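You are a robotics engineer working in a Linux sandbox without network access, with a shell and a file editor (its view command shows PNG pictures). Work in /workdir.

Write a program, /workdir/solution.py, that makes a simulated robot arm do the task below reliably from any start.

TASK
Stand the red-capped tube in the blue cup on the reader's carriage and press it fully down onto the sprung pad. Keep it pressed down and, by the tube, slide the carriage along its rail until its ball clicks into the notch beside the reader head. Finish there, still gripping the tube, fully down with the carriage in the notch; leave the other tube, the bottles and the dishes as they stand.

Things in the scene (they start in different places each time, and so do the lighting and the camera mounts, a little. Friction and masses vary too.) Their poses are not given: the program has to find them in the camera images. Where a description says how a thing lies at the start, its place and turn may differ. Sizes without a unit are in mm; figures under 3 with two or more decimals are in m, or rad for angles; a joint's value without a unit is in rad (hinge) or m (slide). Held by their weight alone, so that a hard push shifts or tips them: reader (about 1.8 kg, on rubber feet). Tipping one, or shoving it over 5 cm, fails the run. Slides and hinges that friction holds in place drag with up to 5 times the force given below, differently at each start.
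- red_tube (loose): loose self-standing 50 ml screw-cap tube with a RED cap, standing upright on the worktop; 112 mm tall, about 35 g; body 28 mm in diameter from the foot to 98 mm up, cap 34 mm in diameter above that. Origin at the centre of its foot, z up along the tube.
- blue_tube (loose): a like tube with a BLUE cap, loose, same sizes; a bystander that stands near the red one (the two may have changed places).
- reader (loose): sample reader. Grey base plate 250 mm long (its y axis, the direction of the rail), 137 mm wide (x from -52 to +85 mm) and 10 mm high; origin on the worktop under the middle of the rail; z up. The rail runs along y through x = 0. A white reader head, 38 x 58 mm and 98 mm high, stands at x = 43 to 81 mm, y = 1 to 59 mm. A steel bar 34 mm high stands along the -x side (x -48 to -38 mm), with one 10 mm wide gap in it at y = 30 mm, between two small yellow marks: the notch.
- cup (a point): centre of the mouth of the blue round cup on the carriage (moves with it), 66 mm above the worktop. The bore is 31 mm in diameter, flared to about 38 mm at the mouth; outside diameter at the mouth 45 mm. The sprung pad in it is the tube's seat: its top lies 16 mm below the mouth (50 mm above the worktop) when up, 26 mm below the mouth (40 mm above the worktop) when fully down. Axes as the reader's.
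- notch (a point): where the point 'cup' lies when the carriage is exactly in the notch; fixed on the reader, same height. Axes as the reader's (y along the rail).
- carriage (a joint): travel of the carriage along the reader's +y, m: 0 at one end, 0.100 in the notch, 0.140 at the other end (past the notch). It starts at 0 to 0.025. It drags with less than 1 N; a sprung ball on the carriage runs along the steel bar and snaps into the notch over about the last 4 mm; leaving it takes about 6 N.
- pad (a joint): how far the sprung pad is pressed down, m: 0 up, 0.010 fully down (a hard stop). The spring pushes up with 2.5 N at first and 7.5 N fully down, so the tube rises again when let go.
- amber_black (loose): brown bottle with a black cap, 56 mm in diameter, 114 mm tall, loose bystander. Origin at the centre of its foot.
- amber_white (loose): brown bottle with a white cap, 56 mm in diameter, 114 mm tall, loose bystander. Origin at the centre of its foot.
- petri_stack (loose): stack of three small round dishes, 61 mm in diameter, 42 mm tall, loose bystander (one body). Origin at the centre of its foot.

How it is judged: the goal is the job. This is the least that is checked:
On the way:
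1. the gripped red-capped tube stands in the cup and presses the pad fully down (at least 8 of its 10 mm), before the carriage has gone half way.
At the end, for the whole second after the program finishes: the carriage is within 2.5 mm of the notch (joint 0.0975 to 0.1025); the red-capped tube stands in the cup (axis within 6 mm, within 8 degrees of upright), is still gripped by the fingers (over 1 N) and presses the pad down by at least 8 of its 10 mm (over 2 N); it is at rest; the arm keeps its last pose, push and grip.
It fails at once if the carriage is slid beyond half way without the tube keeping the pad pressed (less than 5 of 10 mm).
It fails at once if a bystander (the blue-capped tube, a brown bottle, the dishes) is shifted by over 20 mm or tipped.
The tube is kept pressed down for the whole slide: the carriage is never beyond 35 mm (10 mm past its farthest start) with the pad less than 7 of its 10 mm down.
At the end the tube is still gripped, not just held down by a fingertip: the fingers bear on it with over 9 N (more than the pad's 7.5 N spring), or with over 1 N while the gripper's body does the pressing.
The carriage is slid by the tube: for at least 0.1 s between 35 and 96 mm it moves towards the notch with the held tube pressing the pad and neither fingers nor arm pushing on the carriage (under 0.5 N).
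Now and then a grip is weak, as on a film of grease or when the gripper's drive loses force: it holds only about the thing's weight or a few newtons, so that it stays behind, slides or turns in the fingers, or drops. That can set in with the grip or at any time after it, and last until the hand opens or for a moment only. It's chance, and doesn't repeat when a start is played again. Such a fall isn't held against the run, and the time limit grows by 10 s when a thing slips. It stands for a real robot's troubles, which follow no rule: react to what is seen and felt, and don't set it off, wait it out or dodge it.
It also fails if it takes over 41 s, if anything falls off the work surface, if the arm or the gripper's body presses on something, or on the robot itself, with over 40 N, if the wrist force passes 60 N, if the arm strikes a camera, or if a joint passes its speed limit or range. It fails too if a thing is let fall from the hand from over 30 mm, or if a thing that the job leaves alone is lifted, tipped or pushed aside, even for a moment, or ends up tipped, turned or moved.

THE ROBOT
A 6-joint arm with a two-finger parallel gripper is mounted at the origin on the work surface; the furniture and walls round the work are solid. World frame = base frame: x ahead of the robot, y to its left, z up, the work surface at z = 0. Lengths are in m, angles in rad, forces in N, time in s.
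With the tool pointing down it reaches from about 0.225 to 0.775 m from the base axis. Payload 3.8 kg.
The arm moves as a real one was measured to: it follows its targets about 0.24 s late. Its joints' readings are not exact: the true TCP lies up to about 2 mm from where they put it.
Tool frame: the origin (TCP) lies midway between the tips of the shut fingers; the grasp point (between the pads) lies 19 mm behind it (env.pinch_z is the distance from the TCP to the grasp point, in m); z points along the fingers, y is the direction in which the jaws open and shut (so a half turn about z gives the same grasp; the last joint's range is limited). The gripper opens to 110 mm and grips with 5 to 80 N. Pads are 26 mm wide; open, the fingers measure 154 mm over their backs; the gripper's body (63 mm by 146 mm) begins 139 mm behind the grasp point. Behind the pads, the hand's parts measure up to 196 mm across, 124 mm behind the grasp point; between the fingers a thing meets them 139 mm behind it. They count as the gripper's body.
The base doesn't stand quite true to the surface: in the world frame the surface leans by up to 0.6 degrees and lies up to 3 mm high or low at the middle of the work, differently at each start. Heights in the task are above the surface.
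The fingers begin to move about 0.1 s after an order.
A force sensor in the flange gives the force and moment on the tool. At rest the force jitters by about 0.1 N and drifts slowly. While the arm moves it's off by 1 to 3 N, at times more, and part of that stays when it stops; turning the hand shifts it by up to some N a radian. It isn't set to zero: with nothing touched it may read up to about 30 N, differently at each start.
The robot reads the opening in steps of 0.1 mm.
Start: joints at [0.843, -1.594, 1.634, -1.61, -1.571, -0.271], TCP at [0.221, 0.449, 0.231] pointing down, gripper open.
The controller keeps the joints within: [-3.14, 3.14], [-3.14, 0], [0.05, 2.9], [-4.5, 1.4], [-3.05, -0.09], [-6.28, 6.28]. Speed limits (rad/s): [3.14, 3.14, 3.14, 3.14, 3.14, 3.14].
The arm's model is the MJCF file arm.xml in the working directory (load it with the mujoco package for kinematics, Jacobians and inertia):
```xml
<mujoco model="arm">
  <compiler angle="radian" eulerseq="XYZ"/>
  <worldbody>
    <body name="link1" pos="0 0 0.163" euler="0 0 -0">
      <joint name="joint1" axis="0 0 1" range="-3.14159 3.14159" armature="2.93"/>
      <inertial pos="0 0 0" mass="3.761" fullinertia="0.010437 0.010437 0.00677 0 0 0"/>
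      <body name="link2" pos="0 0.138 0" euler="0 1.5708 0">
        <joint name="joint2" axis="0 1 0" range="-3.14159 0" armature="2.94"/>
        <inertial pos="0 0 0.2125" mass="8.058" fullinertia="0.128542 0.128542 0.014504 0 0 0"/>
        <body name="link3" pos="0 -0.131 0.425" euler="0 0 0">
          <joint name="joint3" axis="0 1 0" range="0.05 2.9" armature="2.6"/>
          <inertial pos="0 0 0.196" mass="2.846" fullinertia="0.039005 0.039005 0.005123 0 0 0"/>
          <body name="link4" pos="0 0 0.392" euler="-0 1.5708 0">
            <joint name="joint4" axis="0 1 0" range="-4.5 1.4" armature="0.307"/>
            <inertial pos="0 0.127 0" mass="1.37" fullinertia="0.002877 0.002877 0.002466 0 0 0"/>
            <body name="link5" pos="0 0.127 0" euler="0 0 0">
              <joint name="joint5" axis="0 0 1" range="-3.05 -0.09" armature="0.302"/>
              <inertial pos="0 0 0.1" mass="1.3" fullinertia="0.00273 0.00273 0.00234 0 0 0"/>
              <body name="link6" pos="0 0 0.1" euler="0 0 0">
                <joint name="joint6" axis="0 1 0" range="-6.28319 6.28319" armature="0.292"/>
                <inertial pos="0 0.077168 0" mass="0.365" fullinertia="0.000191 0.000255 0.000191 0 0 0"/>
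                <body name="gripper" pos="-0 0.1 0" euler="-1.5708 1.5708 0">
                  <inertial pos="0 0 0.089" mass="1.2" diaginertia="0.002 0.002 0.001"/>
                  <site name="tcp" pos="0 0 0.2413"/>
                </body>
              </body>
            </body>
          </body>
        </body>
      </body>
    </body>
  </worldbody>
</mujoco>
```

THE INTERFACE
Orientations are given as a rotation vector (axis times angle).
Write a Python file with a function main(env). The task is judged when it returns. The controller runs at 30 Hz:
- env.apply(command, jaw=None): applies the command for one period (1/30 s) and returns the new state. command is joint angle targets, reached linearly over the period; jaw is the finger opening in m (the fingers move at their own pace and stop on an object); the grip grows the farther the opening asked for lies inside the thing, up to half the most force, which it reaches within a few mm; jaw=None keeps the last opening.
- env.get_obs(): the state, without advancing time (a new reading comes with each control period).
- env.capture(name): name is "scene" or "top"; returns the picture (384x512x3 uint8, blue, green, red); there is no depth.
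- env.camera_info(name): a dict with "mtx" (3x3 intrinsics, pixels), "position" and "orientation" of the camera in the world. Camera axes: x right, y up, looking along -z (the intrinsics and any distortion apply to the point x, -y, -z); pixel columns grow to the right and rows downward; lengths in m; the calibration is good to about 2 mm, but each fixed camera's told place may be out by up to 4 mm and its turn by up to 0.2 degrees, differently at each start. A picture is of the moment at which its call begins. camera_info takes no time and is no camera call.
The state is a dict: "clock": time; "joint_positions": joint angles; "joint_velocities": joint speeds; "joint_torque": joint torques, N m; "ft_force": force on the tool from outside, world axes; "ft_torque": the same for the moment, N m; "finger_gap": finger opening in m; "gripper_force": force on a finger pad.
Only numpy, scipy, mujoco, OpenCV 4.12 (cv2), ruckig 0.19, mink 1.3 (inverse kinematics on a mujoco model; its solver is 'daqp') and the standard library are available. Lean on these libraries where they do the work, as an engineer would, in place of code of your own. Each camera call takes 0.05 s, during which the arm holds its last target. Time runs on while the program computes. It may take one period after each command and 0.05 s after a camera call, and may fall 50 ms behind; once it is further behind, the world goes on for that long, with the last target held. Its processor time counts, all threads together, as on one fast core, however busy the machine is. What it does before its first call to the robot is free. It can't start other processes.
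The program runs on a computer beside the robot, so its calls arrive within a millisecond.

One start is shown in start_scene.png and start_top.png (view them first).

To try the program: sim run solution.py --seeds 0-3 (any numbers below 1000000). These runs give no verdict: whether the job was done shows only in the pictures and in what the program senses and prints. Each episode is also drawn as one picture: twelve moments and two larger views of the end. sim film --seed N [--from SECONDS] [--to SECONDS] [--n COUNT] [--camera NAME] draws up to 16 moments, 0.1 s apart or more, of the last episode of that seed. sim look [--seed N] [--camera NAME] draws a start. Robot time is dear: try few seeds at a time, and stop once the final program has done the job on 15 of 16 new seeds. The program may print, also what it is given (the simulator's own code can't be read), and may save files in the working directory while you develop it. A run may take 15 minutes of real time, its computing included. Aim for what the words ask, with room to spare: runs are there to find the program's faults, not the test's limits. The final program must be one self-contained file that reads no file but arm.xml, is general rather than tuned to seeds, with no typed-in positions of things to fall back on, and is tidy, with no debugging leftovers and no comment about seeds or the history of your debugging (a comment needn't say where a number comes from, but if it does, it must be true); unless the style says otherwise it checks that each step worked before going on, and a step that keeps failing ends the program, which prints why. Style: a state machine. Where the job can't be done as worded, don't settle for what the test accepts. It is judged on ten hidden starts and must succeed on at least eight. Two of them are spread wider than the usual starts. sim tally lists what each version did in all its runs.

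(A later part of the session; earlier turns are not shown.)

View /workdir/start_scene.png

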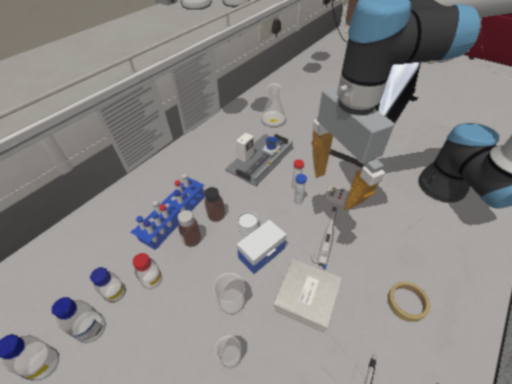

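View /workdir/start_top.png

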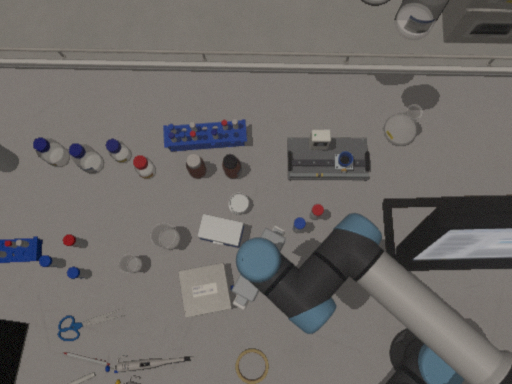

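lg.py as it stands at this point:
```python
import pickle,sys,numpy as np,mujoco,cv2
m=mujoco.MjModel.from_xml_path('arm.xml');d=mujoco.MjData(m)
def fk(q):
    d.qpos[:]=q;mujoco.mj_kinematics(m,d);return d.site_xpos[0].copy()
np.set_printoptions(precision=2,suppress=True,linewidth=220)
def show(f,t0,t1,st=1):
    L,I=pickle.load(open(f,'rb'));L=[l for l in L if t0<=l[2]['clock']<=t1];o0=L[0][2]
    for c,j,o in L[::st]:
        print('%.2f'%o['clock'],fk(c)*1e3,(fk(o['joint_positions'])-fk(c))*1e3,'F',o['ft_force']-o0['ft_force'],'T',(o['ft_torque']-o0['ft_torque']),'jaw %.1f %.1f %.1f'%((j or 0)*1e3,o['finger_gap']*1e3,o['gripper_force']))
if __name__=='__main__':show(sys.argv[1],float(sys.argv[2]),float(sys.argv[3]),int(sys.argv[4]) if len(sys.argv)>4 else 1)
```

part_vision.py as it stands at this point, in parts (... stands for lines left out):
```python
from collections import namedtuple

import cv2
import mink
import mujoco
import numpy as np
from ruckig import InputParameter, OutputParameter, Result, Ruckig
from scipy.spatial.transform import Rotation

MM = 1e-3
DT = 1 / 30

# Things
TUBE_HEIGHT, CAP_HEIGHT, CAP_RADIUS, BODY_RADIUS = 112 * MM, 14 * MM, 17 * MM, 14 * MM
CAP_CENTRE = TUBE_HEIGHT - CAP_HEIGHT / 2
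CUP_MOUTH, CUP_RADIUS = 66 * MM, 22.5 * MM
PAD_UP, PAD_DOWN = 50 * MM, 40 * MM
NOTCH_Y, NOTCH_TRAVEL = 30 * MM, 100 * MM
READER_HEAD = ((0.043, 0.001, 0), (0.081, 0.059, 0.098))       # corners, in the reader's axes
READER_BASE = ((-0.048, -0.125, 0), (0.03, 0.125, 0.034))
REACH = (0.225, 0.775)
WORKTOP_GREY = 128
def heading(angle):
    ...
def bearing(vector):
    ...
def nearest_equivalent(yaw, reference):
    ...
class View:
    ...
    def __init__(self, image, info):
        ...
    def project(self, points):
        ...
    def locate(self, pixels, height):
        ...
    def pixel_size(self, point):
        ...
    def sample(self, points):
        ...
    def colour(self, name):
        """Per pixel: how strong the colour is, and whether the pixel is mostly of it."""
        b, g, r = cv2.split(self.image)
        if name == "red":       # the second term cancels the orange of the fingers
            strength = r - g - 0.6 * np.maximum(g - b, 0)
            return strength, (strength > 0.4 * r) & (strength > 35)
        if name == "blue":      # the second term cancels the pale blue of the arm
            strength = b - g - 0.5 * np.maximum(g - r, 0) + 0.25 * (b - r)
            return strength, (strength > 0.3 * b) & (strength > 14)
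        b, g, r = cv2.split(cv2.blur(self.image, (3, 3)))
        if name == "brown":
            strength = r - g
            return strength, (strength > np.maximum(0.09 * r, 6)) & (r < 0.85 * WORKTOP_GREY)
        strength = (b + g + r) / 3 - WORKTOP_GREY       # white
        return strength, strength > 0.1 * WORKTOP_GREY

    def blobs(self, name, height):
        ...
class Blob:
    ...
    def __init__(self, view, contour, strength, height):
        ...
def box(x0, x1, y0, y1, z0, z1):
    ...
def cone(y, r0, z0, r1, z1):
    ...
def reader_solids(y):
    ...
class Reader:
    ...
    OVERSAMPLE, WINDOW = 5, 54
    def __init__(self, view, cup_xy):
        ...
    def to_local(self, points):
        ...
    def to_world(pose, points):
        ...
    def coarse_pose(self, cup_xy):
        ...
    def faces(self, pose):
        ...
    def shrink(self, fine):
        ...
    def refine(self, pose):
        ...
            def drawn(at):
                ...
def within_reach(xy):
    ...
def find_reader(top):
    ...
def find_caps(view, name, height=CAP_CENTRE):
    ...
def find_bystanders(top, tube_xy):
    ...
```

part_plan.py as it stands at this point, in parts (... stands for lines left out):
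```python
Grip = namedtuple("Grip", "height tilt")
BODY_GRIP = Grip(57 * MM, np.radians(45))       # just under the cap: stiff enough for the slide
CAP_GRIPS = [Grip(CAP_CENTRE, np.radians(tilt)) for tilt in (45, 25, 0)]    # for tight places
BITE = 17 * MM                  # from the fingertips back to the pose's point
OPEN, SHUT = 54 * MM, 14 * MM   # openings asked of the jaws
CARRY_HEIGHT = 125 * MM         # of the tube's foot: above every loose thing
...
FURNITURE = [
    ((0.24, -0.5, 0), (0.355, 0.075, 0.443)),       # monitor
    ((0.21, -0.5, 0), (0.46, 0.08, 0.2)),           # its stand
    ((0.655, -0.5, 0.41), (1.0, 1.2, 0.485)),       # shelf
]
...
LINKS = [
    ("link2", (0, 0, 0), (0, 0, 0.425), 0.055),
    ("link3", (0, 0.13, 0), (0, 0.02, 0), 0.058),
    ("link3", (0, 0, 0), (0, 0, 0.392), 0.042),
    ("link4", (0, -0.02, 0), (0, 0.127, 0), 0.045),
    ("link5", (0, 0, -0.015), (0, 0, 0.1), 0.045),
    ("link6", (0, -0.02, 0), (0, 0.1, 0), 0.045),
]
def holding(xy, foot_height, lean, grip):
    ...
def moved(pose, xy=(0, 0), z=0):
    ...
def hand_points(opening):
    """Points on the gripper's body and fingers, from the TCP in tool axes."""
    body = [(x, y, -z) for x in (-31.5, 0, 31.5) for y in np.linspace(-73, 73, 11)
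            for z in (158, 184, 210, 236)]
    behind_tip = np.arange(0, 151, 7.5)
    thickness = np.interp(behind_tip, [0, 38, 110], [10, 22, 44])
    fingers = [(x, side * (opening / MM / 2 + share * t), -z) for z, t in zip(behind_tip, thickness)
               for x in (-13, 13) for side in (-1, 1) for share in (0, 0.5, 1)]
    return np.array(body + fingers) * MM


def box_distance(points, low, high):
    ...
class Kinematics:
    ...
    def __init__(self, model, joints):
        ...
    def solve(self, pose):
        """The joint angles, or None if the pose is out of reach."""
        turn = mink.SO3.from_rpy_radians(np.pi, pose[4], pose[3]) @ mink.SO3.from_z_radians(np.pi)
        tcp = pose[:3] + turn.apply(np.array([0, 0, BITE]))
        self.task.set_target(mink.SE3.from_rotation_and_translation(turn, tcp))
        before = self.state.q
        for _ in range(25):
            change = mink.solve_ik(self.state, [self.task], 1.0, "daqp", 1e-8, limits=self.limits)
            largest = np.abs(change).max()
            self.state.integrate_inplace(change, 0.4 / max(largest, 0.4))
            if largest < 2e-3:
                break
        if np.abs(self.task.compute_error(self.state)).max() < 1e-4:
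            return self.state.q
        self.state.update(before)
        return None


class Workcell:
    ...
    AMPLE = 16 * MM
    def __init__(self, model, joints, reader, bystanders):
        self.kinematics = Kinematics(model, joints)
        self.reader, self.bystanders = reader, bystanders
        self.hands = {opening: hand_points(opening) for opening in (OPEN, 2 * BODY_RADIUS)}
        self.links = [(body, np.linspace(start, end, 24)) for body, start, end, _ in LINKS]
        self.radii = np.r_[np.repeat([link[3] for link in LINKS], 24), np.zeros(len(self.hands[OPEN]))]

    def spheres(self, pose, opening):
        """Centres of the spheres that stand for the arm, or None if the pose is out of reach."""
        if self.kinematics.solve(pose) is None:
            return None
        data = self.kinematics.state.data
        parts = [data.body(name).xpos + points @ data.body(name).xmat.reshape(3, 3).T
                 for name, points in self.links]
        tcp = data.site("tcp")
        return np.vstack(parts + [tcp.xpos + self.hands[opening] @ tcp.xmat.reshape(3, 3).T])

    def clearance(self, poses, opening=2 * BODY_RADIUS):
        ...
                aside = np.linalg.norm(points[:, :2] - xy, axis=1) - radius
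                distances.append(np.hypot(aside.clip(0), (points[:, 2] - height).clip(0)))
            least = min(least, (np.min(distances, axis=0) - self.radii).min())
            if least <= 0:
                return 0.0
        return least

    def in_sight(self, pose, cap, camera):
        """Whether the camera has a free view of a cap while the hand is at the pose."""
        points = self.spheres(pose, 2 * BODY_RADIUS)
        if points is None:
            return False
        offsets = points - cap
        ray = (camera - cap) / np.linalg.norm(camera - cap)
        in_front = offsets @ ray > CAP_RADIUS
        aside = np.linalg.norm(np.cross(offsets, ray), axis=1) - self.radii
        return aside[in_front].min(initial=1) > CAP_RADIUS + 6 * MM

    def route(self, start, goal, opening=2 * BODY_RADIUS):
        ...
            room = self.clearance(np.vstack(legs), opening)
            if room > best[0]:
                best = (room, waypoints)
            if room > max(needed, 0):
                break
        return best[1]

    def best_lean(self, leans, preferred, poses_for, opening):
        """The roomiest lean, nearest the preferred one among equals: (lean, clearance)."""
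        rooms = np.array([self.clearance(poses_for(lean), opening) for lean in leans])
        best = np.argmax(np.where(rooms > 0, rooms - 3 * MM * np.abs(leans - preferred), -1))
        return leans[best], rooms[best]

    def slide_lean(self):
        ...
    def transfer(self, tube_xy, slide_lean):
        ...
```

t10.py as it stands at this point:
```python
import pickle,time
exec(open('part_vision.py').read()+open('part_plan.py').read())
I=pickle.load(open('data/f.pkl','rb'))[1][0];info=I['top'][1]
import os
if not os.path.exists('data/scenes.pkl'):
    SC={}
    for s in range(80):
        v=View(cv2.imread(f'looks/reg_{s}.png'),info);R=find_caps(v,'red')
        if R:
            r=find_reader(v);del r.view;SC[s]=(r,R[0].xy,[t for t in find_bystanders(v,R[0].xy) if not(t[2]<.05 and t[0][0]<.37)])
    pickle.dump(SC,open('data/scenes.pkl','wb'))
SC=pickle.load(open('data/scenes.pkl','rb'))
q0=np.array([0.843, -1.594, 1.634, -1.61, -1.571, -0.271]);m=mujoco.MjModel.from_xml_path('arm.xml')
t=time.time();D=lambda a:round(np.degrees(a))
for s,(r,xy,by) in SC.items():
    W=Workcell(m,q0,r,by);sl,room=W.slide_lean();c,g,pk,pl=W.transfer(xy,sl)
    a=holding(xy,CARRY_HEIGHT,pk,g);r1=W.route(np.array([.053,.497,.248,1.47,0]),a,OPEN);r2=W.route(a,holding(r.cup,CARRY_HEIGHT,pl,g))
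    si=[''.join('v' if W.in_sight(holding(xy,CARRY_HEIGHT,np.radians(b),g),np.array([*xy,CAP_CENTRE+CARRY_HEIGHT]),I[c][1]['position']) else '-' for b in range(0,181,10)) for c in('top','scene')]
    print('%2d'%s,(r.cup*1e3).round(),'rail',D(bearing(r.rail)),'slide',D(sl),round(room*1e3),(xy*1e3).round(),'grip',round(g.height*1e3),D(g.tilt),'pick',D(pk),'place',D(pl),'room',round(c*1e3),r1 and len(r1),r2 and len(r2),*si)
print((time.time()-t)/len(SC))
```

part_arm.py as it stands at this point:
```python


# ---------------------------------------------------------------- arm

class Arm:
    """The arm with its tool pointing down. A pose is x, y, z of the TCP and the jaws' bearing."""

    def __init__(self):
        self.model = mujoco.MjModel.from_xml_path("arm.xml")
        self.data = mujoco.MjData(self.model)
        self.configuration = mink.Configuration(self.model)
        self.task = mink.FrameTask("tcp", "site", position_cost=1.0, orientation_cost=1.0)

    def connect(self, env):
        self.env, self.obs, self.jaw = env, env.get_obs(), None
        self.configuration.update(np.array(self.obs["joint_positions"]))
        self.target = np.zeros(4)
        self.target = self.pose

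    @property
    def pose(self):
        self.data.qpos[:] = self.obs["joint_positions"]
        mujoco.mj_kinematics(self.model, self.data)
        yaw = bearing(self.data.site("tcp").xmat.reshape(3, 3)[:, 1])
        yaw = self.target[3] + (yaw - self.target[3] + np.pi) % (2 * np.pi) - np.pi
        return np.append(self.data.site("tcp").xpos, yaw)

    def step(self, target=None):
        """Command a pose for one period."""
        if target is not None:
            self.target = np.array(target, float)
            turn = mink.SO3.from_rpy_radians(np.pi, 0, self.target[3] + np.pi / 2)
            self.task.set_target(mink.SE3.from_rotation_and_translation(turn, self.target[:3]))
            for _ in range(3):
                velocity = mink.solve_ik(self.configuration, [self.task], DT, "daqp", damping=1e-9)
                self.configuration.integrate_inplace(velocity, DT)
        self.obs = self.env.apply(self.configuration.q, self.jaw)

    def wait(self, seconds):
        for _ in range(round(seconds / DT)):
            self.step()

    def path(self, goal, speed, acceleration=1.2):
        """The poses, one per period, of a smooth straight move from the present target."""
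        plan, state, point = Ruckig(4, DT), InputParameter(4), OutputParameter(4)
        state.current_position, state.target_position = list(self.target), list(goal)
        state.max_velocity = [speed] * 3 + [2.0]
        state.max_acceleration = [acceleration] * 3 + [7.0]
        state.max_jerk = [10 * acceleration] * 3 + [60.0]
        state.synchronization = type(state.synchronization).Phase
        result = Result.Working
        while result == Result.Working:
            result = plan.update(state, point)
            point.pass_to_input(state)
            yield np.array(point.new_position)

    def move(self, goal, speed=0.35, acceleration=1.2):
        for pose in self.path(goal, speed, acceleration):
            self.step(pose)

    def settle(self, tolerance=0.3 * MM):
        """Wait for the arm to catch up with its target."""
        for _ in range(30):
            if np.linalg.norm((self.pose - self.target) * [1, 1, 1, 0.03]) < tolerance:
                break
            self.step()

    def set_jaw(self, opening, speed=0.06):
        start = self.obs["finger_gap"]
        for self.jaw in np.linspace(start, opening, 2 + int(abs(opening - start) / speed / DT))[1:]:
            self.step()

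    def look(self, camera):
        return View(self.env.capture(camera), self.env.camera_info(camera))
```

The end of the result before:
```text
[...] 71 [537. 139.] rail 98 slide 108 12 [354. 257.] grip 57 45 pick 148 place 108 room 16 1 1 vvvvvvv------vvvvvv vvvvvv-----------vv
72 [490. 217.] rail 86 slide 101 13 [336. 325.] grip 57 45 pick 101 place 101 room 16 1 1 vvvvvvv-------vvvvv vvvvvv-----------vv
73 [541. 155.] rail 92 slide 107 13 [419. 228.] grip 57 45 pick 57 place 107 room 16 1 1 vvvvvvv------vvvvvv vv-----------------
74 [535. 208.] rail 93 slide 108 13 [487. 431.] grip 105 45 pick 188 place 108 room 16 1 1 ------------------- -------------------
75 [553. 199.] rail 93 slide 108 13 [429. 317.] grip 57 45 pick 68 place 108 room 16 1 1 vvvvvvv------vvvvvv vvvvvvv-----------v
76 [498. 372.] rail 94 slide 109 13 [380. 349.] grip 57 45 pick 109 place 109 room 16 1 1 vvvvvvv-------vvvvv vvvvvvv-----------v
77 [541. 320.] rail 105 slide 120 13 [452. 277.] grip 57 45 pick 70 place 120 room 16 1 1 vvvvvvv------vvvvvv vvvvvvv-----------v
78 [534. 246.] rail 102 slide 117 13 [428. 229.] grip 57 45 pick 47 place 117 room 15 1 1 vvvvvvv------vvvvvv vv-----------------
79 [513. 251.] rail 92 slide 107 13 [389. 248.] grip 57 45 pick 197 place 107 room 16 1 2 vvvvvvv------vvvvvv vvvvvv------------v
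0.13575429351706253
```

```bash
cd /workdir; python - <<'E'
s=open('/workdir/part_vision.py').read()
s=s.replace('''            return strength, (strength > np.maximum(0.09 * r, 6)) & (r < 0.85 * WORKTOP_GREY)
''','''            near_red = cv2.dilate(self.colour("red")[1].astype(np.uint8), np.ones((7, 7))) > 0
            dark = r < 0.85 * WORKTOP_GREY
            return strength, (strength > np.maximum(0.09 * r, 6)) & dark & ~near_red
''').replace("(strength > 0.4 * r) & (strength > 35)","(strength > 0.4 * r) & (strength > 45)")
open('/workdir/part_vision.py','w').write(s)
s=open('/workdir/part_plan.py').read()
s=s.replace('''        before = self.state.q
''','').replace('''        if np.abs(self.task.compute_error(self.state)).max() < 1e-4:
            return self.state.q
        self.state.update(before)
        return None
''','''        return self.state.q if np.abs(self.task.compute_error(self.state)).max() < 1e-4 else None
''')
s=s.replace('''        self.kinematics = Kinematics(model, joints)
''','''        self.kinematics, self.home = Kinematics(model, joints), np.array(joints)
''').replace('''        if self.kinematics.solve(pose) is None:
            return None
''','''        self.kinematics.state.update(self.home)
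        if self.kinematics.solve(pose) is None:
            return None
''')
i=s.index("    def best_lean")
s=s[:i]+'''    def ranked_leans(self, leans, preferred, poses_for, opening):
        """The leans that leave room, as (merit, lean): roomy and near the preferred lean first."""
        rooms = [(self.clearance(poses_for(lean), opening), lean) for lean in leans]
        return sorted(((room - 3 * MM * abs(lean - preferred), lean) for room, lean in rooms if room),
                      reverse=True)

    def slide_lean(self):
        """The lean for pressing and sliding: about along the rail, clear of the reader's head."""
        reader, along = self.reader, bearing(self.reader.rail)
        places = [(xy, PAD_DOWN) for xy in np.linspace(reader.notch, reader.cup, 3)]
        places.append((reader.cup, CARRY_HEIGHT))
        ranked = self.ranked_leans(along + np.radians(np.arange(-60, 61, 5)), along,
                                   lambda lean: [holding(*at, lean, BODY_GRIP) for at in places],
                                   2 * BODY_RADIUS)
        return ranked[0][1] if ranked else None

    def transfer(self, start, tube_xy, slide_lean):
        """How to bring the tube to the cup: (grip, lean at the tube, lean at the cup), or None."""
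        leans = slide_lean + np.radians(np.arange(-120, 121, 10))
        options = []
        for grip in [BODY_GRIP] + CAP_GRIPS:
            def poses_at(xy, low):
                return lambda lean: [holding(xy, z, lean, grip) for z in (low, CARRY_HEIGHT)]

            if grip is BODY_GRIP:
                cup_merit, place = self.AMPLE, slide_lean
            else:
                places = self.ranked_leans(leans[7:-7], slide_lean, poses_at(self.reader.cup, PAD_UP), OPEN)
                if not places:
                    continue
                cup_merit, place = places[0][0] - 7 * MM, places[0][1]     # it costs a regrip
            for merit, pick in self.ranked_leans(leans, place, poses_at(tube_xy, 0), OPEN)[:4]:
                above = holding(tube_xy, CARRY_HEIGHT, pick, grip)
                if (self.route(start, above, OPEN)
                        and self.route(above, holding(self.reader.cup, CARRY_HEIGHT, place, grip))):
                    options.append((min(merit, cup_merit), grip, pick, place))
                    break
            if options and options[-1][0] > 8 * MM:
                break
        return max(options)[1:] if options else None
'''
open('/workdir/part_plan.py','w').write(s)
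s=open('/workdir/t10.py').read()
s=s[:s.index("for s,(r,xy,by)")]+'''for s,(r,xy,by) in SC.items():
    t=time.time();W=Workcell(m,q0,r,by);sl=W.slide_lean();T=W.transfer(np.array([.053,.497,.248,1.47,0]),xy,sl);t=time.time()-t
    if T is None:print(s,'NONE',xy,by);continue
    g,pk,pl=T;c=W.clearance([holding(xy,z,pk,g) for z in(0,.06,CARRY_HEIGHT)],OPEN)
    if g is not BODY_GRIP or c<.015 or abs(pk-pl)>.6:print('%2d'%s,(r.cup*1e3).round(),'rail',D(bearing(r.rail)),'slide',D(sl),(xy*1e3).round(),'grip',round(g.height*1e3),D(g.tilt),'pick',D(pk),'place',D(pl),'room',round(c*1e3),'%.2fs'%t)
'''
open('/workdir/t10.py','w').write(s)
E
rm data/scenes.pkl; OMP_NUM_THREADS=1 python t10.py
```

```text
 3 [561. 157.] rail 103 slide 113 [430. 282.] grip 105 45 pick 113 place 113 room 16 0.19s
 5 [534. 254.] rail 90 slide 105 [482. 132.] grip 57 45 pick 85 place 105 room 14 0.11s
10 [553. 184.] rail 82 slide 97 [451. 297.] grip 57 45 pick 57 place 97 room 13 0.10s
11 [495. 188.] rail 63 slide 78 [379. 310.] grip 57 45 pick 128 place 78 room 16 0.09s
13 [494. 184.] rail 81 slide 96 [392. 278.] grip 57 45 pick 206 place 96 room 16 0.12s
20 [525. 281.] rail 74 slide 89 [400. 374.] grip 105 45 pick 79 place 89 room 16 0.14s
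22 [531. 218.] rail 80 slide 95 [354. 236.] grip 57 45 pick 185 place 95 room 16 0.12s
25 [541. 249.] rail 94 slide 109 [416. 300.] grip 105 45 pick 109 place 109 room 16 0.19s
28 [554. 194.] rail 84 slide 99 [470. 347.] grip 57 45 pick 99 place 99 room 14 0.12s
29 [512. 312.] rail 73 slide 88 [382. 282.] grip 57 45 pick 208 place 88 room 16 0.10s
30 [471. 226.] rail 77 slide 92 [297. 336.] grip 57 45 pick 152 place 92 room 16 0.13s
32 [506. 207.] rail 97 slide 112 [351. 256.] grip 57 45 pick 182 place 112 room 16 0.15s
33 [558. 271.] rail 94 slide 109 [456. 301.] grip 57 45 pick 69 place 109 room 16 0.14s
41 [540. 374.] rail 131 slide 146 [465. 250.] grip 57 45 pick 86 place 146 room 16 0.14s
43 [541. 294.] rail 96 slide 111 [384. 231.] grip 105 45 pick 111 place 111 room 16 0.17s
44 [505. 290.] rail 130 slide 145 [444. 209.] grip 57 45 pick 135 place 145 room 14 0.15s
48 [564. 175.] rail 90 slide 105 [446. 280.] grip 105 45 pick 125 place 105 room 16 0.18s
49 [524. 271.] rail 92 slide 107 [430. 236.] grip 57 45 pick 107 place 107 room 10 0.12s
50 [564. 251.] rail 91 slide 106 [434. 251.] grip 57 45 pick 66 place 106 room 16 0.10s
51 [498. 344.] rail 94 slide 109 [378. 287.] grip 57 45 pick 179 place 109 room 16 0.13s
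53 [526. 314.] rail 114 slide 129 [402. 305.] grip 57 45 pick 39 place 129 room 16 0.14s
66 [458. 196.] rail 77 slide 92 [440. 445.] grip 57 45 pick 192 place 92 room 16 0.10s
68 [543. 350.] rail 116 slide 131 [464. 289.] grip 105 45 pick 171 place 131 room 11 0.19s
71 [537. 139.] rail 98 slide 108 [354. 257.] grip 57 45 pick 148 place 108 room 16 0.13s
73 [541. 155.] rail 92 slide 107 [419. 228.] grip 57 45 pick 57 place 107 room 16 0.12s
74 [535. 208.] rail 93 slide 108 [487. 431.] grip 105 45 pick 98 place 108 room 16 0.21s
75 [553. 199.] rail 93 slide 108 [429. 317.] grip 57 45 pick 68 place 108 room 16 0.12s
77 [541. 320.] rail 105 slide 120 [452. 277.] grip 57 45 pick 70 place 120 room 16 0.13s
78 [534. 246.] rail 102 slide 117 [428. 229.] grip 57 45 pick 47 place 117 room 15 0.14s
79 [513. 251.] rail 92 slide 107 [389. 248.] grip 57 45 pick 197 place 107 room 16 0.13s
```

```bash
cd /workdir; python - <<'E'
s=open('/workdir/part_plan.py').read()
s=s.replace('''    """Points on the gripper's body and fingers, from the TCP in tool axes."""''','''    """Points on the gripper, and where its fingers pass as they shut, from the TCP in tool axes."""''')
s=s.replace('''    fingers = [(x, side * (opening / MM / 2 + share * t), -z) for z, t in zip(behind_tip, thickness)
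               for x in (-13, 13) for side in (-1, 1) for share in (0, 0.5, 1)]
''','''    fingers = [(x, y, -z) for z, t in zip(behind_tip, thickness) for x in (-13, 13)
               for y in np.outer([-1, 1], np.linspace(11, opening / MM / 2 + t, 4)).ravel()]
''')
open('/workdir/part_plan.py','w').write(s)
E
cat > part_arm.py <<'E'


# ---------------------------------------------------------------- arm

class Failure(Exception):
    """The job cannot go on; the message says why."""


class Arm:
    """Smooth pose moves, the jaws, the cameras and the wrist sensor."""

    JOINT_STEP = 2.5 * DT       # well inside the joints' speed limit

    def __init__(self, env):
        self.model = mujoco.MjModel.from_xml_path("arm.xml")
        self.data = mujoco.MjData(self.model)
        self.env, self.obs, self.jaw = env, env.get_obs(), None
        self.joints = np.array(self.obs["joint_positions"])
        self.kinematics = Kinematics(self.model, self.joints)
        self.readings, self.zero = deque(maxlen=12), np.zeros(6)
        point = self.point
        jaw_axis = self.data.site("tcp").xmat.reshape(3, 3)[:, 1]
        self.target = np.array([*point, bearing(jaw_axis) - np.pi / 2, 0])

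    @property
    def point(self):
        """Where the joint readings put the point between the pads."""
        self.data.qpos[:] = self.obs["joint_positions"]
        mujoco.mj_kinematics(self.model, self.data)
        tcp = self.data.site("tcp")
        return tcp.xpos - BITE * tcp.xmat.reshape(3, 3)[:, 2]

    def wrench(self, samples=2):
        """Force and moment on the tool since the last tare."""
        return np.mean(list(self.readings)[-samples:], axis=0) - self.zero

    def force(self, samples=2):
        return self.wrench(samples)[:3]

    def tare(self):
        self.settle()
        self.wait(0.25)
        self.zero = self.zero + self.wrench(7)

    @property
    def has_tube(self):
        return self.obs["finger_gap"] > 19 * MM

    @property
    def grips_firmly(self):
        return self.has_tube and self.obs["gripper_force"] > 25

    def step(self, target=None):
        """Command a pose for one period (more if the joints need it)."""
        joints = self.joints
        if target is not None:
            self.target, joints = np.array(target), self.kinematics.solve(target)
            if joints is None:
                raise Failure("a pose is out of the arm's reach")
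        periods = 1 + int(np.abs(joints - self.joints).max() / self.JOINT_STEP)
        for self.joints in np.linspace(self.joints, joints, periods + 1)[1:]:
            self.obs = self.env.apply(self.joints, self.jaw)
            self.readings.append(np.r_[self.obs["ft_force"], self.obs["ft_torque"]])

    def wait(self, seconds):
        for _ in range(round(seconds / DT)):
            self.step()

    def path(self, goal, speed, acceleration=1.5):
        """The poses, one per period, of a smooth straight move from the present target."""
        plan, state, point = Ruckig(5, DT), InputParameter(5), OutputParameter(5)
        state.current_position, state.target_position = list(self.target), list(goal)
        state.max_velocity = [speed] * 3 + [1.3] * 2
        state.max_acceleration = [acceleration] * 3 + [4.0] * 2
        state.max_jerk = [10 * acceleration] * 3 + [30.0] * 2
        state.synchronization = Synchronization.Phase
        result = Result.Working
        while result == Result.Working:
            result = plan.update(state, point)
            point.pass_to_input(state)
            yield np.array(point.new_position)

    def move(self, goal, speed=0.4, acceleration=1.5, stop=lambda: False):
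        """Move to a pose; False if the stop condition ended the move."""
        for pose in self.path(goal, speed, acceleration):
            self.step(pose)
            if stop():
                self.halt()
                return False
        return True

    def halt(self):
        """Take the target back to where the lagging arm is now."""
        self.step(np.r_[self.point, self.target[3:]])

    def settle(self, tolerance=0.4 * MM):
        """Wait for the arm to catch up with its target."""
        for _ in range(24):
            if np.abs(self.obs["joint_positions"] - self.joints).max() < tolerance / 0.4:
                break
            self.step()

    def set_jaw(self, opening, speed):
        start = self.obs["finger_gap"]
        for self.jaw in np.linspace(start, opening, 2 + int(abs(opening - start) / speed / DT))[1:]:
            self.step()
        self.wait(0.17)

    def look(self, camera):
        return View(self.env.capture(camera), self.env.camera_info(camera))
E
cat > part_task.py <<'E'


# ---------------------------------------------------------------- the tube in the hand

class TubeEstimate:
    """Where the tube is, in the arm's own coordinates.

    Each camera is out by some millimetres, too much for the cup, but by the same amount for
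    the tube and the cup. Seeing the held cap shows how the tube moved when the jaws shut, and
    so what those errors are. The unknowns are the aim's error (x, y) and the slip downwards.
    """

    def __init__(self, views, caps):
        self.cameras, self.standing = {name: v.position for name, v in views.items()}, caps
        weights = {name: self.weight(name, xy, 3.3 * MM, 4 * MM) for name, xy in caps.items()}
        total = sum(weights.values())
        self.aim = np.linalg.solve(total, sum(weights[name] @ caps[name] for name in caps))
        self.information, self.evidence = block_diag(total, (2.5 * MM) ** -2), np.zeros(3)
        self.pick_lean = None

    def parallax(self, camera, xy, height=CAP_CENTRE):
        """How a point seems to shift in the level plane as it rises."""
        position = self.cameras[camera]
        return (xy - position[:2]) / (position[2] - height)

    def weight(self, camera, xy, level_error, height_error):
        shift = self.parallax(camera, xy)
        return np.linalg.inv(level_error ** 2 * np.eye(2)
                             + (level_error ** 2 + height_error ** 2) * np.outer(shift, shift))

    def gain(self, lean):
        """The held tube's apparent offset per error of aim: the jaws centre it one way only."""
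        return np.outer(heading(lean), heading(self.pick_lean)) - np.eye(2)

    def sensitivity(self, camera, pose):
        height = CAP_CENTRE + pose[2] - BODY_GRIP.height
        rows = np.c_[self.gain(pose[3]), -self.parallax(camera, pose[:2], height)]
        return rows, self.weight(camera, pose[:2], 0.6 * MM, 0.6 * MM)

    def doubt(self, lean, pose=None, cameras=()):
        """The uncertainty of the tube's place at that lean, after further views at the pose."""
        information = self.information.copy()
        for camera in cameras:
            rows, weight = self.sensitivity(camera, pose)
            information += rows.T @ weight @ rows
        gain = self.gain(lean)
        return np.sqrt(np.trace(gain @ np.linalg.inv(information)[:2, :2] @ gain.T))

    def expected(self, camera, pose):
        """Where the camera would see the held cap if the aim had been perfect."""
        return self.standing[camera] + pose[:2] - self.aim

    def add_view(self, camera, pose, seen_xy):
        rows, weight = self.sensitivity(camera, pose)
        self.information += rows.T @ weight @ rows
        self.evidence += rows.T @ weight @ (seen_xy - self.expected(camera, pose))

    @property
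    def unknowns(self):
        return np.linalg.solve(self.information, self.evidence)

    def hand_over(self, top_xy, lean):
        """Where the hand must be to hold the tube over a place seen by the top camera."""
        return top_xy + self.aim - self.standing["top"] - self.gain(lean) @ self.unknowns[:2]


# ---------------------------------------------------------------- the job

PRESS_FORCE = 13.0              # the spring takes 7.5 N; the rest bears on the hard stop


class Job:
    """The state machine: each state is a method that returns the next state."""

    MOST_VISITS = 4

    def __init__(self, env):
        self.arm = Arm(env)
        self.start_joints = self.arm.joints
        x, y, z, lean, _ = self.arm.target
        swing = 0.35                                    # takes the arm out of both cameras' way
        self.look_pose = np.array([*np.hypot(x, y) * heading(bearing((x, y)) + swing), z, lean + swing, 0])
        self.reader = self.cell = None

    def run(self):
        state, visits = self.look, Counter()
        while state:
            visits[state.__name__] += 1
            if visits[state.__name__] > self.MOST_VISITS:
                raise Failure(f"the step '{state.__name__}' keeps failing")
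            self.report(state.__name__)
            state = state()

    def report(self, text):
        print(f"{self.arm.obs['clock']:5.1f} s  {text}")

    def retry(self, why, state):
        self.report(f"  {why}")
        return state

    def travel(self, goal, opening=2 * BODY_RADIUS, **options):
        """Move to a pose by a clear route."""
        waypoints = self.cell.route(self.arm.target, goal, opening)
        if waypoints is None:
            raise Failure("no clear route for the arm")
        return all(self.arm.move(pose, **options) for pose in waypoints)

    def carry(self, goal):
        """Travel with the tube; False if it was lost on the way."""
        return self.travel(goal, speed=0.3, acceleration=1.0, stop=lambda: not self.arm.has_tube)

    def look(self):
        arm = self.arm
        arm.move(self.look_pose)
        arm.settle(20 * MM)
        views = {name: arm.look(name) for name in ("top", "scene")}
        self.reader = find_reader(views["top"]) or self.reader
        if self.reader is None:
            return self.retry("the reader is not to be seen", self.look)
        caps = find_standing_tube(views, self.reader)
        if caps is None:
            return self.retry("no red-capped tube is to be seen standing", self.look)
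        self.tube = TubeEstimate(views, caps)
        self.cell = Workcell(arm.model, self.start_joints, self.reader,
                             find_bystanders(views["top"], caps["top"]))
        self.slide_lean = self.cell.slide_lean()
        plan = self.slide_lean and self.cell.transfer(arm.target, caps["top"], self.slide_lean)
        if not plan:
            raise Failure("there is no room for the arm to do the job")
        self.grip, self.tube.pick_lean, self.cup_lean = plan
        print('DBG', self.reader.cup*1e3, self.reader.to_notch*1e3, np.degrees(bearing(self.reader.rail)), {k:v*1e3 for k,v in caps.items()}, self.tube.aim*1e3, self.grip, np.degrees(plan[1:]))
        return self.pick

    def pick(self):
        arm = self.arm
        grasp = holding(self.tube.aim, 0, self.tube.pick_lean, self.grip)
        arm.jaw = OPEN
        self.travel(moved(grasp, z=CARRY_HEIGHT), OPEN)
        arm.settle(2 * MM)
        free = arm.force(3)
        if not arm.move(grasp, 0.15, 0.8, stop=lambda: np.linalg.norm(arm.force(3) - free) > 9):
            return self.retry("the hand met something on its way down", self.withdraw)
        arm.settle(1 * MM)
        arm.set_jaw(SHUT, 0.07)
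        if not arm.grips_firmly:
            return self.retry("the jaws did not get a firm grip", self.withdraw)
        return self.lift

    def lift(self):
        arm = self.arm
        arm.move(moved(arm.target, z=CARRY_HEIGHT), 0.2, 0.8, stop=lambda: not arm.has_tube)
        arm.settle(4 * MM)
        if not arm.has_tube:
            return self.retry("the tube stayed behind", self.withdraw)
        return self.measure if self.grip is BODY_GRIP else self.insert

    def withdraw(self):
        """Let go, rise and leave the cameras' view."""
        arm = self.arm
        arm.set_jaw(OPEN, 0.15)
        arm.move(moved(arm.target, z=max(0, CARRY_HEIGHT + self.grip.height - arm.target[2])))
        self.travel(self.look_pose, OPEN)
        return self.look

    def best_view(self):
        """The pose, and its cameras, that tells most about the held tube for the least travel."""
        here, over_cup = self.arm.target, holding(self.reader.cup, CARRY_HEIGHT, self.cup_lean, BODY_GRIP)
        options = []
        for xy in (here[:2], (here[:2] + over_cup[:2]) / 2, here[:2] + [-0.05, 0.03]):
            for lean in self.cup_lean + np.radians(np.arange(-70, 71, 7)):
                pose = holding(xy, CARRY_HEIGHT, lean, BODY_GRIP)
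                cameras = self.cell.cameras_seeing(pose, moved(pose, z=CAP_CENTRE - BODY_GRIP.height)[:3],
                                                   self.tube.cameras)
                cameras = [name for name in cameras if name in self.tube.standing]
                if cameras:
                    way = (np.abs(pose - here) + np.abs(pose - over_cup)) @ [3, 3, 0, 0.7, 0]
                    options.append((self.tube.doubt(self.cup_lean, pose, cameras) + way * MM, pose, cameras))
        for _, pose, cameras in sorted(options, key=lambda option: option[0]):
            if (self.cell.clearance([pose]) > 12 * MM
                    and self.cell.route(here, pose) and self.cell.route(pose, over_cup)):
                return pose, cameras
        return None, []

    def measure(self):
        """Show the held cap to the cameras until its place is known well enough."""
        arm, tube = self.arm, self.tube
        for _ in range(2):
            pose, cameras = self.best_view()
            if not cameras or tube.doubt(self.cup_lean) < 1.5 * MM:
                break
            if not self.carry(pose):
                return self.retry("the tube fell", self.withdraw)
            arm.settle(1.5 * MM)
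            pose = np.r_[arm.point, pose[3:]]
            for camera in cameras:
                expected = tube.expected(camera, pose)
                caps = find_caps(arm.look(camera), "red", CAP_CENTRE + CARRY_HEIGHT)
                caps = [cap for cap in caps if np.linalg.norm(cap.xy - expected) < 25 * MM]
                if caps:
                    tube.add_view(camera, pose, caps[0].xy)
                print('DBG view', camera, np.degrees(pose[3]), [(c.xy-expected)*1e3 for c in caps], tube.unknowns*1e3, tube.doubt(self.cup_lean)*1e3)
        return self.insert

    def comply(self, velocity, along_rail=False):
        """One period at the given velocity, giving way to side forces on the tube."""
        arm = self.arm
        side = arm.force(3)[:2]
        if not along_rail:
            side = self.reader.across * (side @ self.reader.across)
        size = np.linalg.norm(side)
        give = side * min(max(size - 1, 0) * 0.7 * MM, 5 * MM) / max(size, 1)
        arm.step(moved(arm.target, (velocity[:2] + give) * DT, velocity[2] * DT))

    def insert(self):
        arm = self.arm
        xy = self.tube.hand_over(self.reader.cup, self.cup_lean)
        if not self.carry(holding(xy, CARRY_HEIGHT, self.cup_lean, self.grip)):
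            return self.retry("the tube fell", self.withdraw)
        arm.move(holding(xy, CUP_MOUTH + 8 * MM, self.cup_lean, self.grip), 0.15, 0.8)
        arm.tare()
        print('DBG ins',arm.obs['clock'])
        while arm.target[2] > PAD_UP + self.grip.height - 2 * MM:
            self.comply(np.array([0, 0, -15 * MM]), True)
            if arm.force()[2] > 6:
                arm.halt()
                raise Failure('rim')
        return self.press

    def press(self):
        arm = self.arm
        for i in range(100):
            self.comply(np.array([0, 0, -np.clip(0.6 * (PRESS_FORCE - arm.force()[2]), -3, 8) * MM]), True)
        return self.slide

    def slide(self):
        arm = self.arm
        def run(dist, v):
            print('DBG run', arm.obs['clock'], dist)
            for i in range(int(abs(dist) / v / DT)):
                self.comply(np.r_[self.reader.rail * np.sign(dist) * v, -np.clip(0.4 * (PRESS_FORCE - arm.force()[2]), -3, 3) * MM])
        arm.look('scene');arm.look('top')
        run(self.reader.to_notch - .012, .03); run(.020, .005); arm.wait(.5); arm.look('scene'); run(-.014, .005); run(.006, .005); arm.wait(.6); arm.look('scene');arm.look('top')


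def main(env):
    try:
        Job(env).run()
    except Failure as failure:
        print(f"Giving up: {failure}.")
E
python - <<'E'
s=open('/workdir/part_vision.py').read()
s=s.replace("from collections import namedtuple","from collections import Counter, deque, namedtuple").replace("Result, Ruckig","Result, Ruckig, Synchronization\nfrom scipy.linalg import block_diag")
s+='''

def find_standing_tube(views, reader):
    """Where each camera puts the cap of the red-capped tube standing on the worktop, or None."""
    for cap in sorted(find_caps(views["top"], "red"), key=lambda b: np.linalg.norm(b.xy - reader.cup)):
        for other in views["scene"].blobs("red", CAP_CENTRE):
            if np.linalg.norm(other.xy - cap.xy) < 25 * MM:
                whole = other.width > 24 * MM and 29 * MM < other.length < 43 * MM
                return {"top": cap.xy, "scene": other.xy} if whole else {"top": cap.xy}
    return None
'''
open('/workdir/part_vision.py','w').write(s)
s=open('/workdir/part_plan.py').read()
i=s.index("    def in_sight");j=s.index("    def route")
s=s[:i]+'''    def cameras_seeing(self, pose, cap, cameras):
        """Those of the cameras that have a free view of the cap while the hand is at the pose."""
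        points = self.spheres(pose, 2 * BODY_RADIUS)
        if points is None:
            return []

        def free(position):
            ray = (position - cap) / np.linalg.norm(position - cap)
            aside = np.linalg.norm(np.cross(points - cap, ray), axis=1) - self.radii
            return aside[(points - cap) @ ray > CAP_RADIUS].min(initial=1) > CAP_RADIUS + 8 * MM

        return [name for name, position in cameras.items() if free(position)]

'''+s[j:]
open('/workdir/part_plan.py','w').write(s)
E
cat > mk.sh <<'E'
cat part_vision.py part_plan.py part_arm.py part_task.py > full.py
(cat full.py; echo "np.set_printoptions(precision=1,suppress=True)"; cat logwrap.py) > try.py
E
sh mk.sh; OMP_NUM_THREADS=1 python t10.py | grep -v "grip 57.*room 16"; sim run try.py --seeds 2
```

```text
 3 [561. 157.] rail 103 slide 113 [430. 282.] grip 105 45 pick 113 place 113 room 16 0.18s
 5 [534. 254.] rail 90 slide 105 [482. 132.] grip 57 45 pick 85 place 105 room 14 0.12s
10 [553. 184.] rail 82 slide 97 [451. 297.] grip 57 45 pick 57 place 97 room 13 0.13s
20 [525. 281.] rail 74 slide 89 [400. 374.] grip 105 45 pick 79 place 89 room 11 0.12s
25 [541. 249.] rail 94 slide 109 [416. 300.] grip 105 45 pick 109 place 109 room 16 0.16s
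28 [554. 194.] rail 84 slide 99 [470. 347.] grip 57 45 pick 99 place 99 room 14 0.10s
43 [541. 294.] rail 96 slide 111 [384. 231.] grip 105 45 pick 111 place 111 room 16 0.21s
44 [505. 290.] rail 130 slide 145 [444. 209.] grip 57 45 pick 135 place 145 room 14 0.14s
48 [564. 175.] rail 90 slide 105 [446. 280.] grip 105 45 pick 125 place 105 room 16 0.19s
49 [524. 271.] rail 92 slide 107 [430. 236.] grip 105 45 pick 107 place 107 room 16 0.25s
52 [517. 193.] rail 74 slide 89 [424. 245.] grip 57 45 pick 99 place 89 room 15 0.12s
68 [543. 350.] rail 116 slide 131 [464. 289.] grip 105 45 pick 171 place 131 room 11 0.20s
74 [535. 208.] rail 93 slide 108 [487. 431.] grip 105 45 pick 98 place 108 room 16 0.20s
78 [534. 246.] rail 102 slide 117 [428. 229.] grip 57 45 pick 47 place 117 room 15 0.15s
seed 2: ran (28.46 s, 0.38 s of it while the program computed)
  peaks (forces smoothed over 0.04 s; joint_speed as a share of its limit): {'wrist_N': 14.87, 'joint_speed': 0.42}
  printed:
      0.0 s  look
    DBG [527.9 204.6] 83.24362272897878 75.61022806470169 {'top': array([468.8, 371.8]), 'scene': array([462.4, 377.9])} [466.9 372.9] Grip(height=0.057, tilt=np.float64(0.7853981633974483)) [100.6  90.6]
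      0.9 s  pick
      5.3 s  lift
      6.5 s  measure
    DBG view scene 62.61022806470168 [] [0. 0. 0.] 2.681335671593388
    DBG view scene 62.61022806470168 [] [0. 0. 0.] 2.681335671593388
      8.0 s  insert
    DBG ins 10.375
     12.1 s  press
     15.4 s  slide
    DBG run 15.4417 0.07124362272897879
    DBG run 17.9083 0.02
    DBG run 22.4083 -0.014
    DBG run 25.2583 0.006
    LOG data/r_22419763458.pkl
seed 2 drawn, picture: /workdir/pics/film_5_2.png
1 run
```

View /workdir/pics/film_5_2.png

```bash
cd /workdir; cat > pl.py <<'E'
from lg import *
def plot(series,name='z.png',W=1500,H=260):
    ims=[]
    for title,x,ys in series:
        im=np.full((H,W,3),255,np.uint8);ys=np.atleast_2d(ys);lo,hi=ys.min(),ys.max()+1e-9;X=lambda v:(50+(v-x.min())/(np.ptp(x)+1e-9)*(W-60));Y=lambda v:H-20-(v-lo)/(hi-lo)*(H-40)
        def ticks(a,b,n):
            st=10**np.floor(np.log10((b-a)/n));st*=min([1,2,5,10],key=lambda k:abs((b-a)/st/k-n));return np.arange(np.ceil(a/st)*st,b,st)
        for v in ticks(lo,hi,7):cv2.line(im,(50,int(Y(v))),(W,int(Y(v))),(220,)*3);cv2.putText(im,'%g'%round(v,3),(0,int(Y(v))+4),0,.42,(0,0,0))
        for v in ticks(x.min(),x.max(),18):cv2.line(im,(int(X(v)),0),(int(X(v)),H-15),(220,)*3);cv2.putText(im,'%g'%round(v,3),(int(X(v))-8,H-3),0,.42,(0,0,0))
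        for y,c in zip(ys,[(0,0,255),(0,160,0),(255,0,0),(0,0,0),(255,0,255)]):cv2.polylines(im,[np.c_[X(x),Y(y)].astype(np.int32)],False,c,1,cv2.LINE_AA)
        cv2.putText(im,title,(60,14),0,.5,(0,0,0));ims.append(im)
    cv2.imwrite(name,np.vstack(ims))
def load(f,t0,rail):
    L,I=pickle.load(open(f,'rb'));t=np.array([l[2]['clock'] for l in L]);i=np.searchsorted(t,t0)
    Wr=np.array([np.r_[l[2]['ft_force'],l[2]['ft_torque']] for l in L]);Wr-=Wr[i-6:i].mean(0)
    P=np.array([fk(l[2]['joint_positions']) for l in L])*1e3;C=np.array([fk(l[0]) for l in L])*1e3
    a=np.radians(rail);R=np.array([[np.sin(a),-np.cos(a),0],[np.cos(a),np.sin(a),0],[0,0,1]])
    G=np.array([[l[2]['finger_gap']*1e3,l[2]['gripper_force']] for l in L])
    return t[i:],((P-C[i])@R.T)[i:],((C-C[i])@R.T)[i:],(Wr[:,:3]@R.T)[i:],(Wr[:,3:]@R.T)[i:],G[i:],I
if __name__=='__main__':
    t,P,C,F,T,G,I=load(sys.argv[1],float(sys.argv[2]),float(sys.argv[3]));m_=P[:,1]>P[:,1].max()-22
    plot([('F across(r) along(g) z(b)',t,F.T),('T',t,T.T),('x, z+30',t,[P[:,0],P[:,2]+30,C[:,2]+30]),('F along vs y',P[m_,1],[F[m_,1],(T[m_,0]+.16*F[m_,2])/.215]),('Fz vs z',P[P[:,1]<3,2],F[P[:,1]<3,2]),('gap',t,G[:,0])])
E
python pl.py data/r_22419763458.pkl 10.375 75.6; python - <<'E'
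from lg import *
L,I=pickle.load(open('data/r_22419763458.pkl','rb'))
print([(i[0],round(i[3]['clock'],1)) for i in I])
cr=lambda i,u,v:cv2.resize(I[i][1][v-50:v+50,u-50:u+50],None,fx=5,fy=5,interpolation=cv2.INTER_CUBIC)
cv2.imwrite('z2.png',np.vstack([np.hstack([cr(2,262,130),cr(4,270,135),cr(6,262,140),cr(8,262,140)]),np.hstack([cr(0,330,165),cr(5,330,165),cr(9,330,165),cr(7,262,140)])]))
E
```

View /workdir/z.png

View /workdir/z2.png

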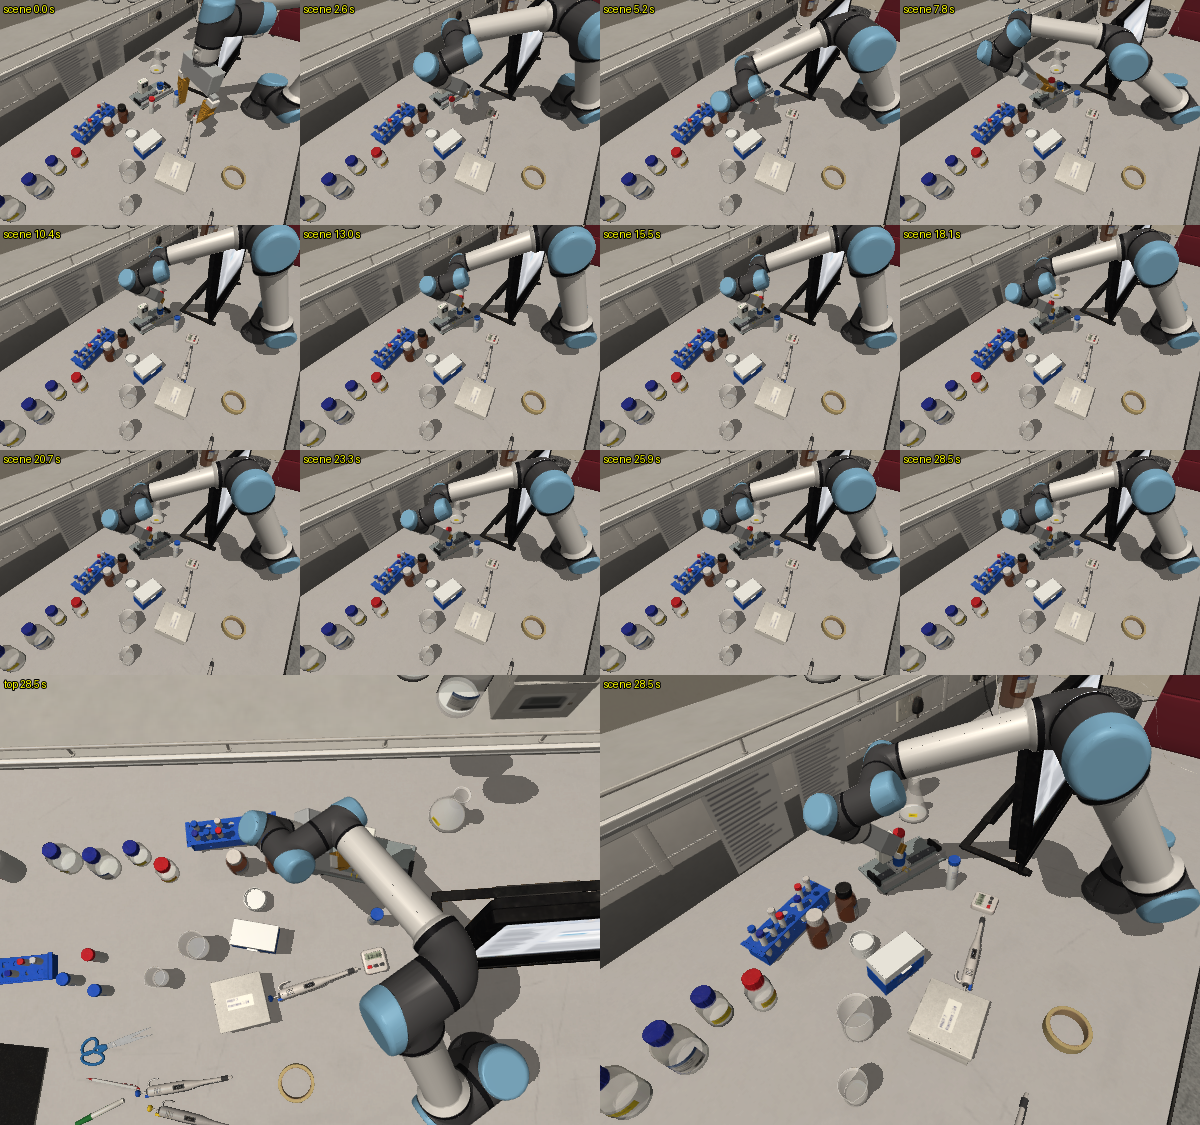

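```text
[('top', 0.9), ('scene', 0.9), ('scene', 7.8), ('scene', 8.0), ('scene', 15.4), ('top', 15.5), ('scene', 22.4), ('scene', 27.1), ('top', 27.1)]
Traceback (most recent call last):
  File "<stdin>", line 5, in <module>
  File "<stdin>", line 4, in <lambda>
IndexError: list index out of range
```

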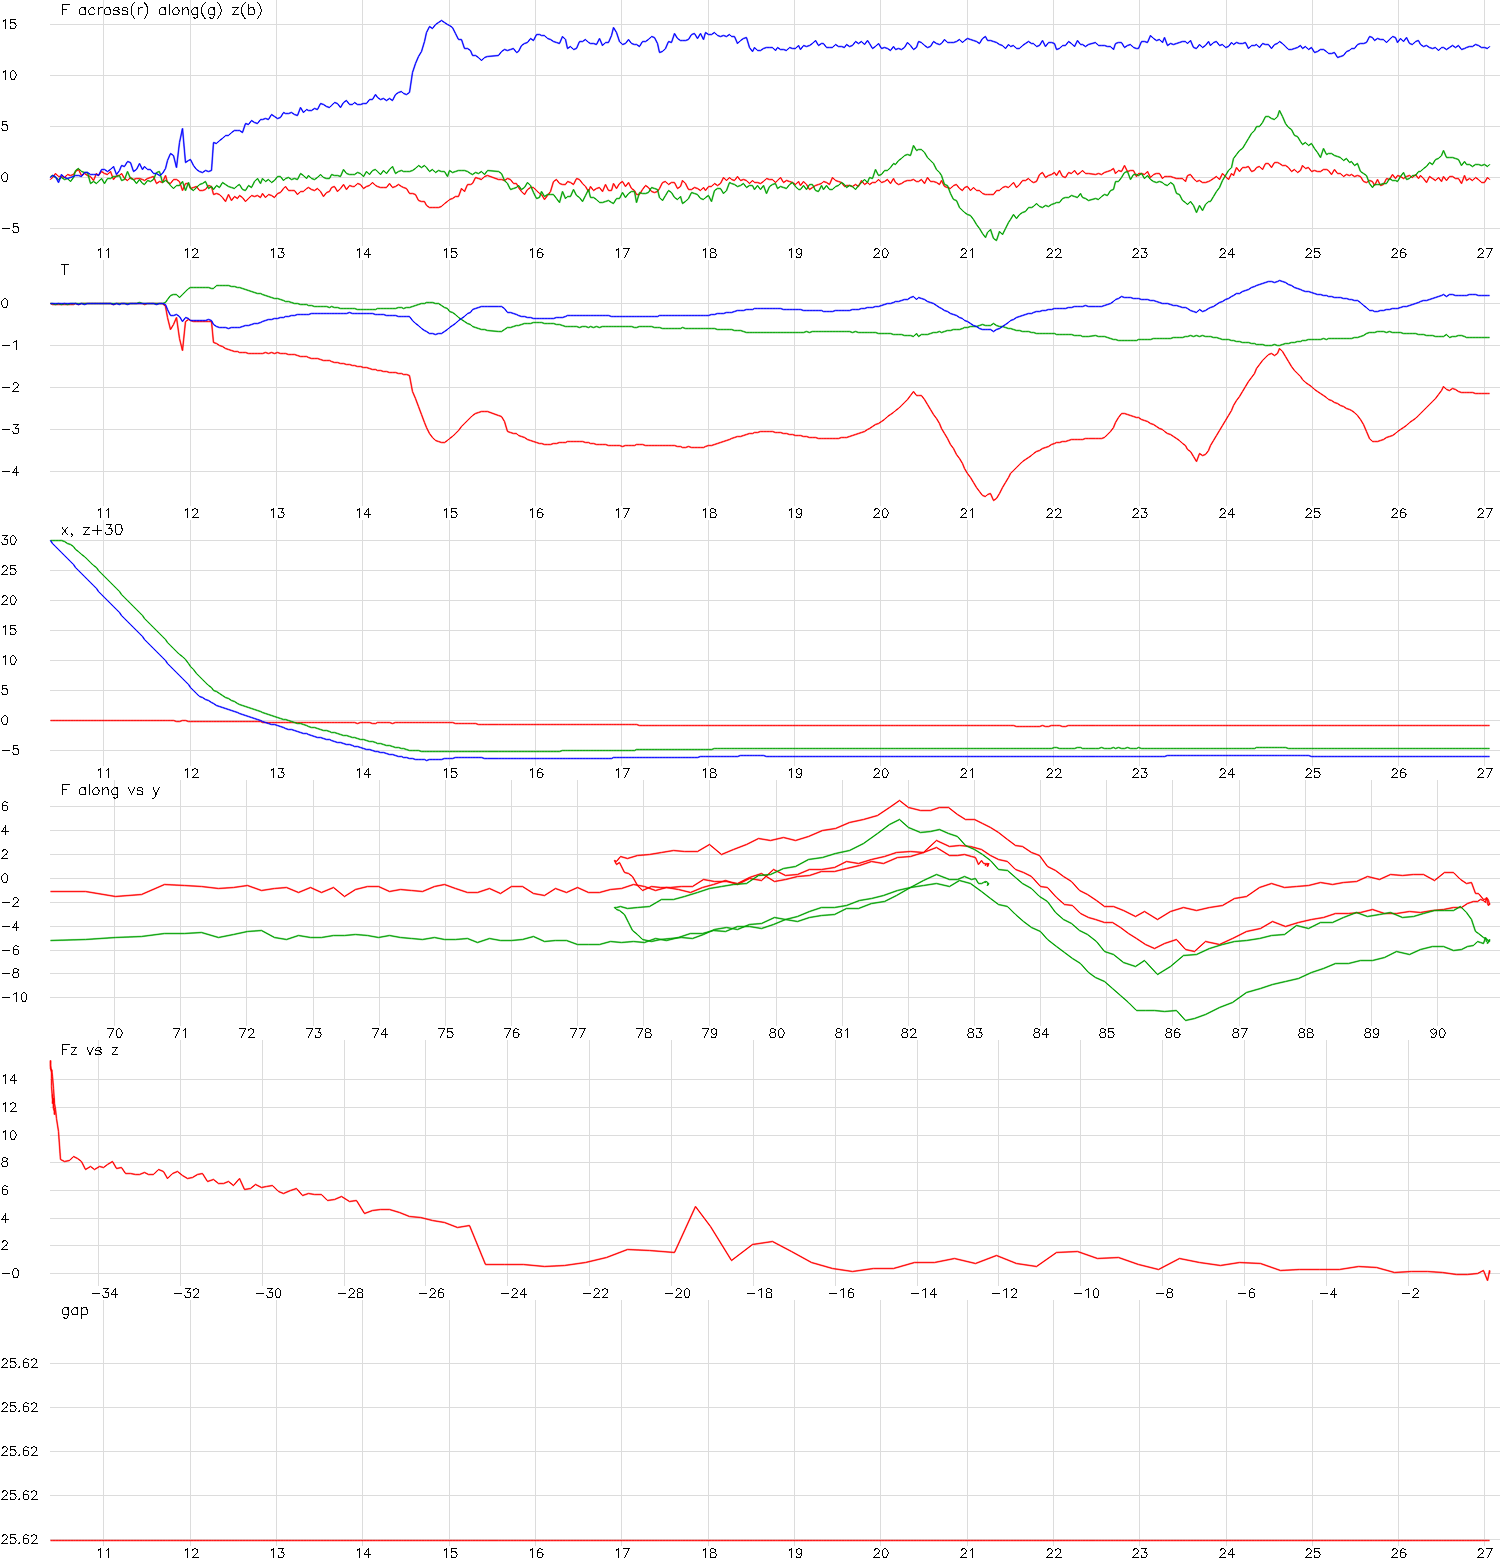

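```text
The path /workdir/z2.png does not exist. Please provide a valid path.
```

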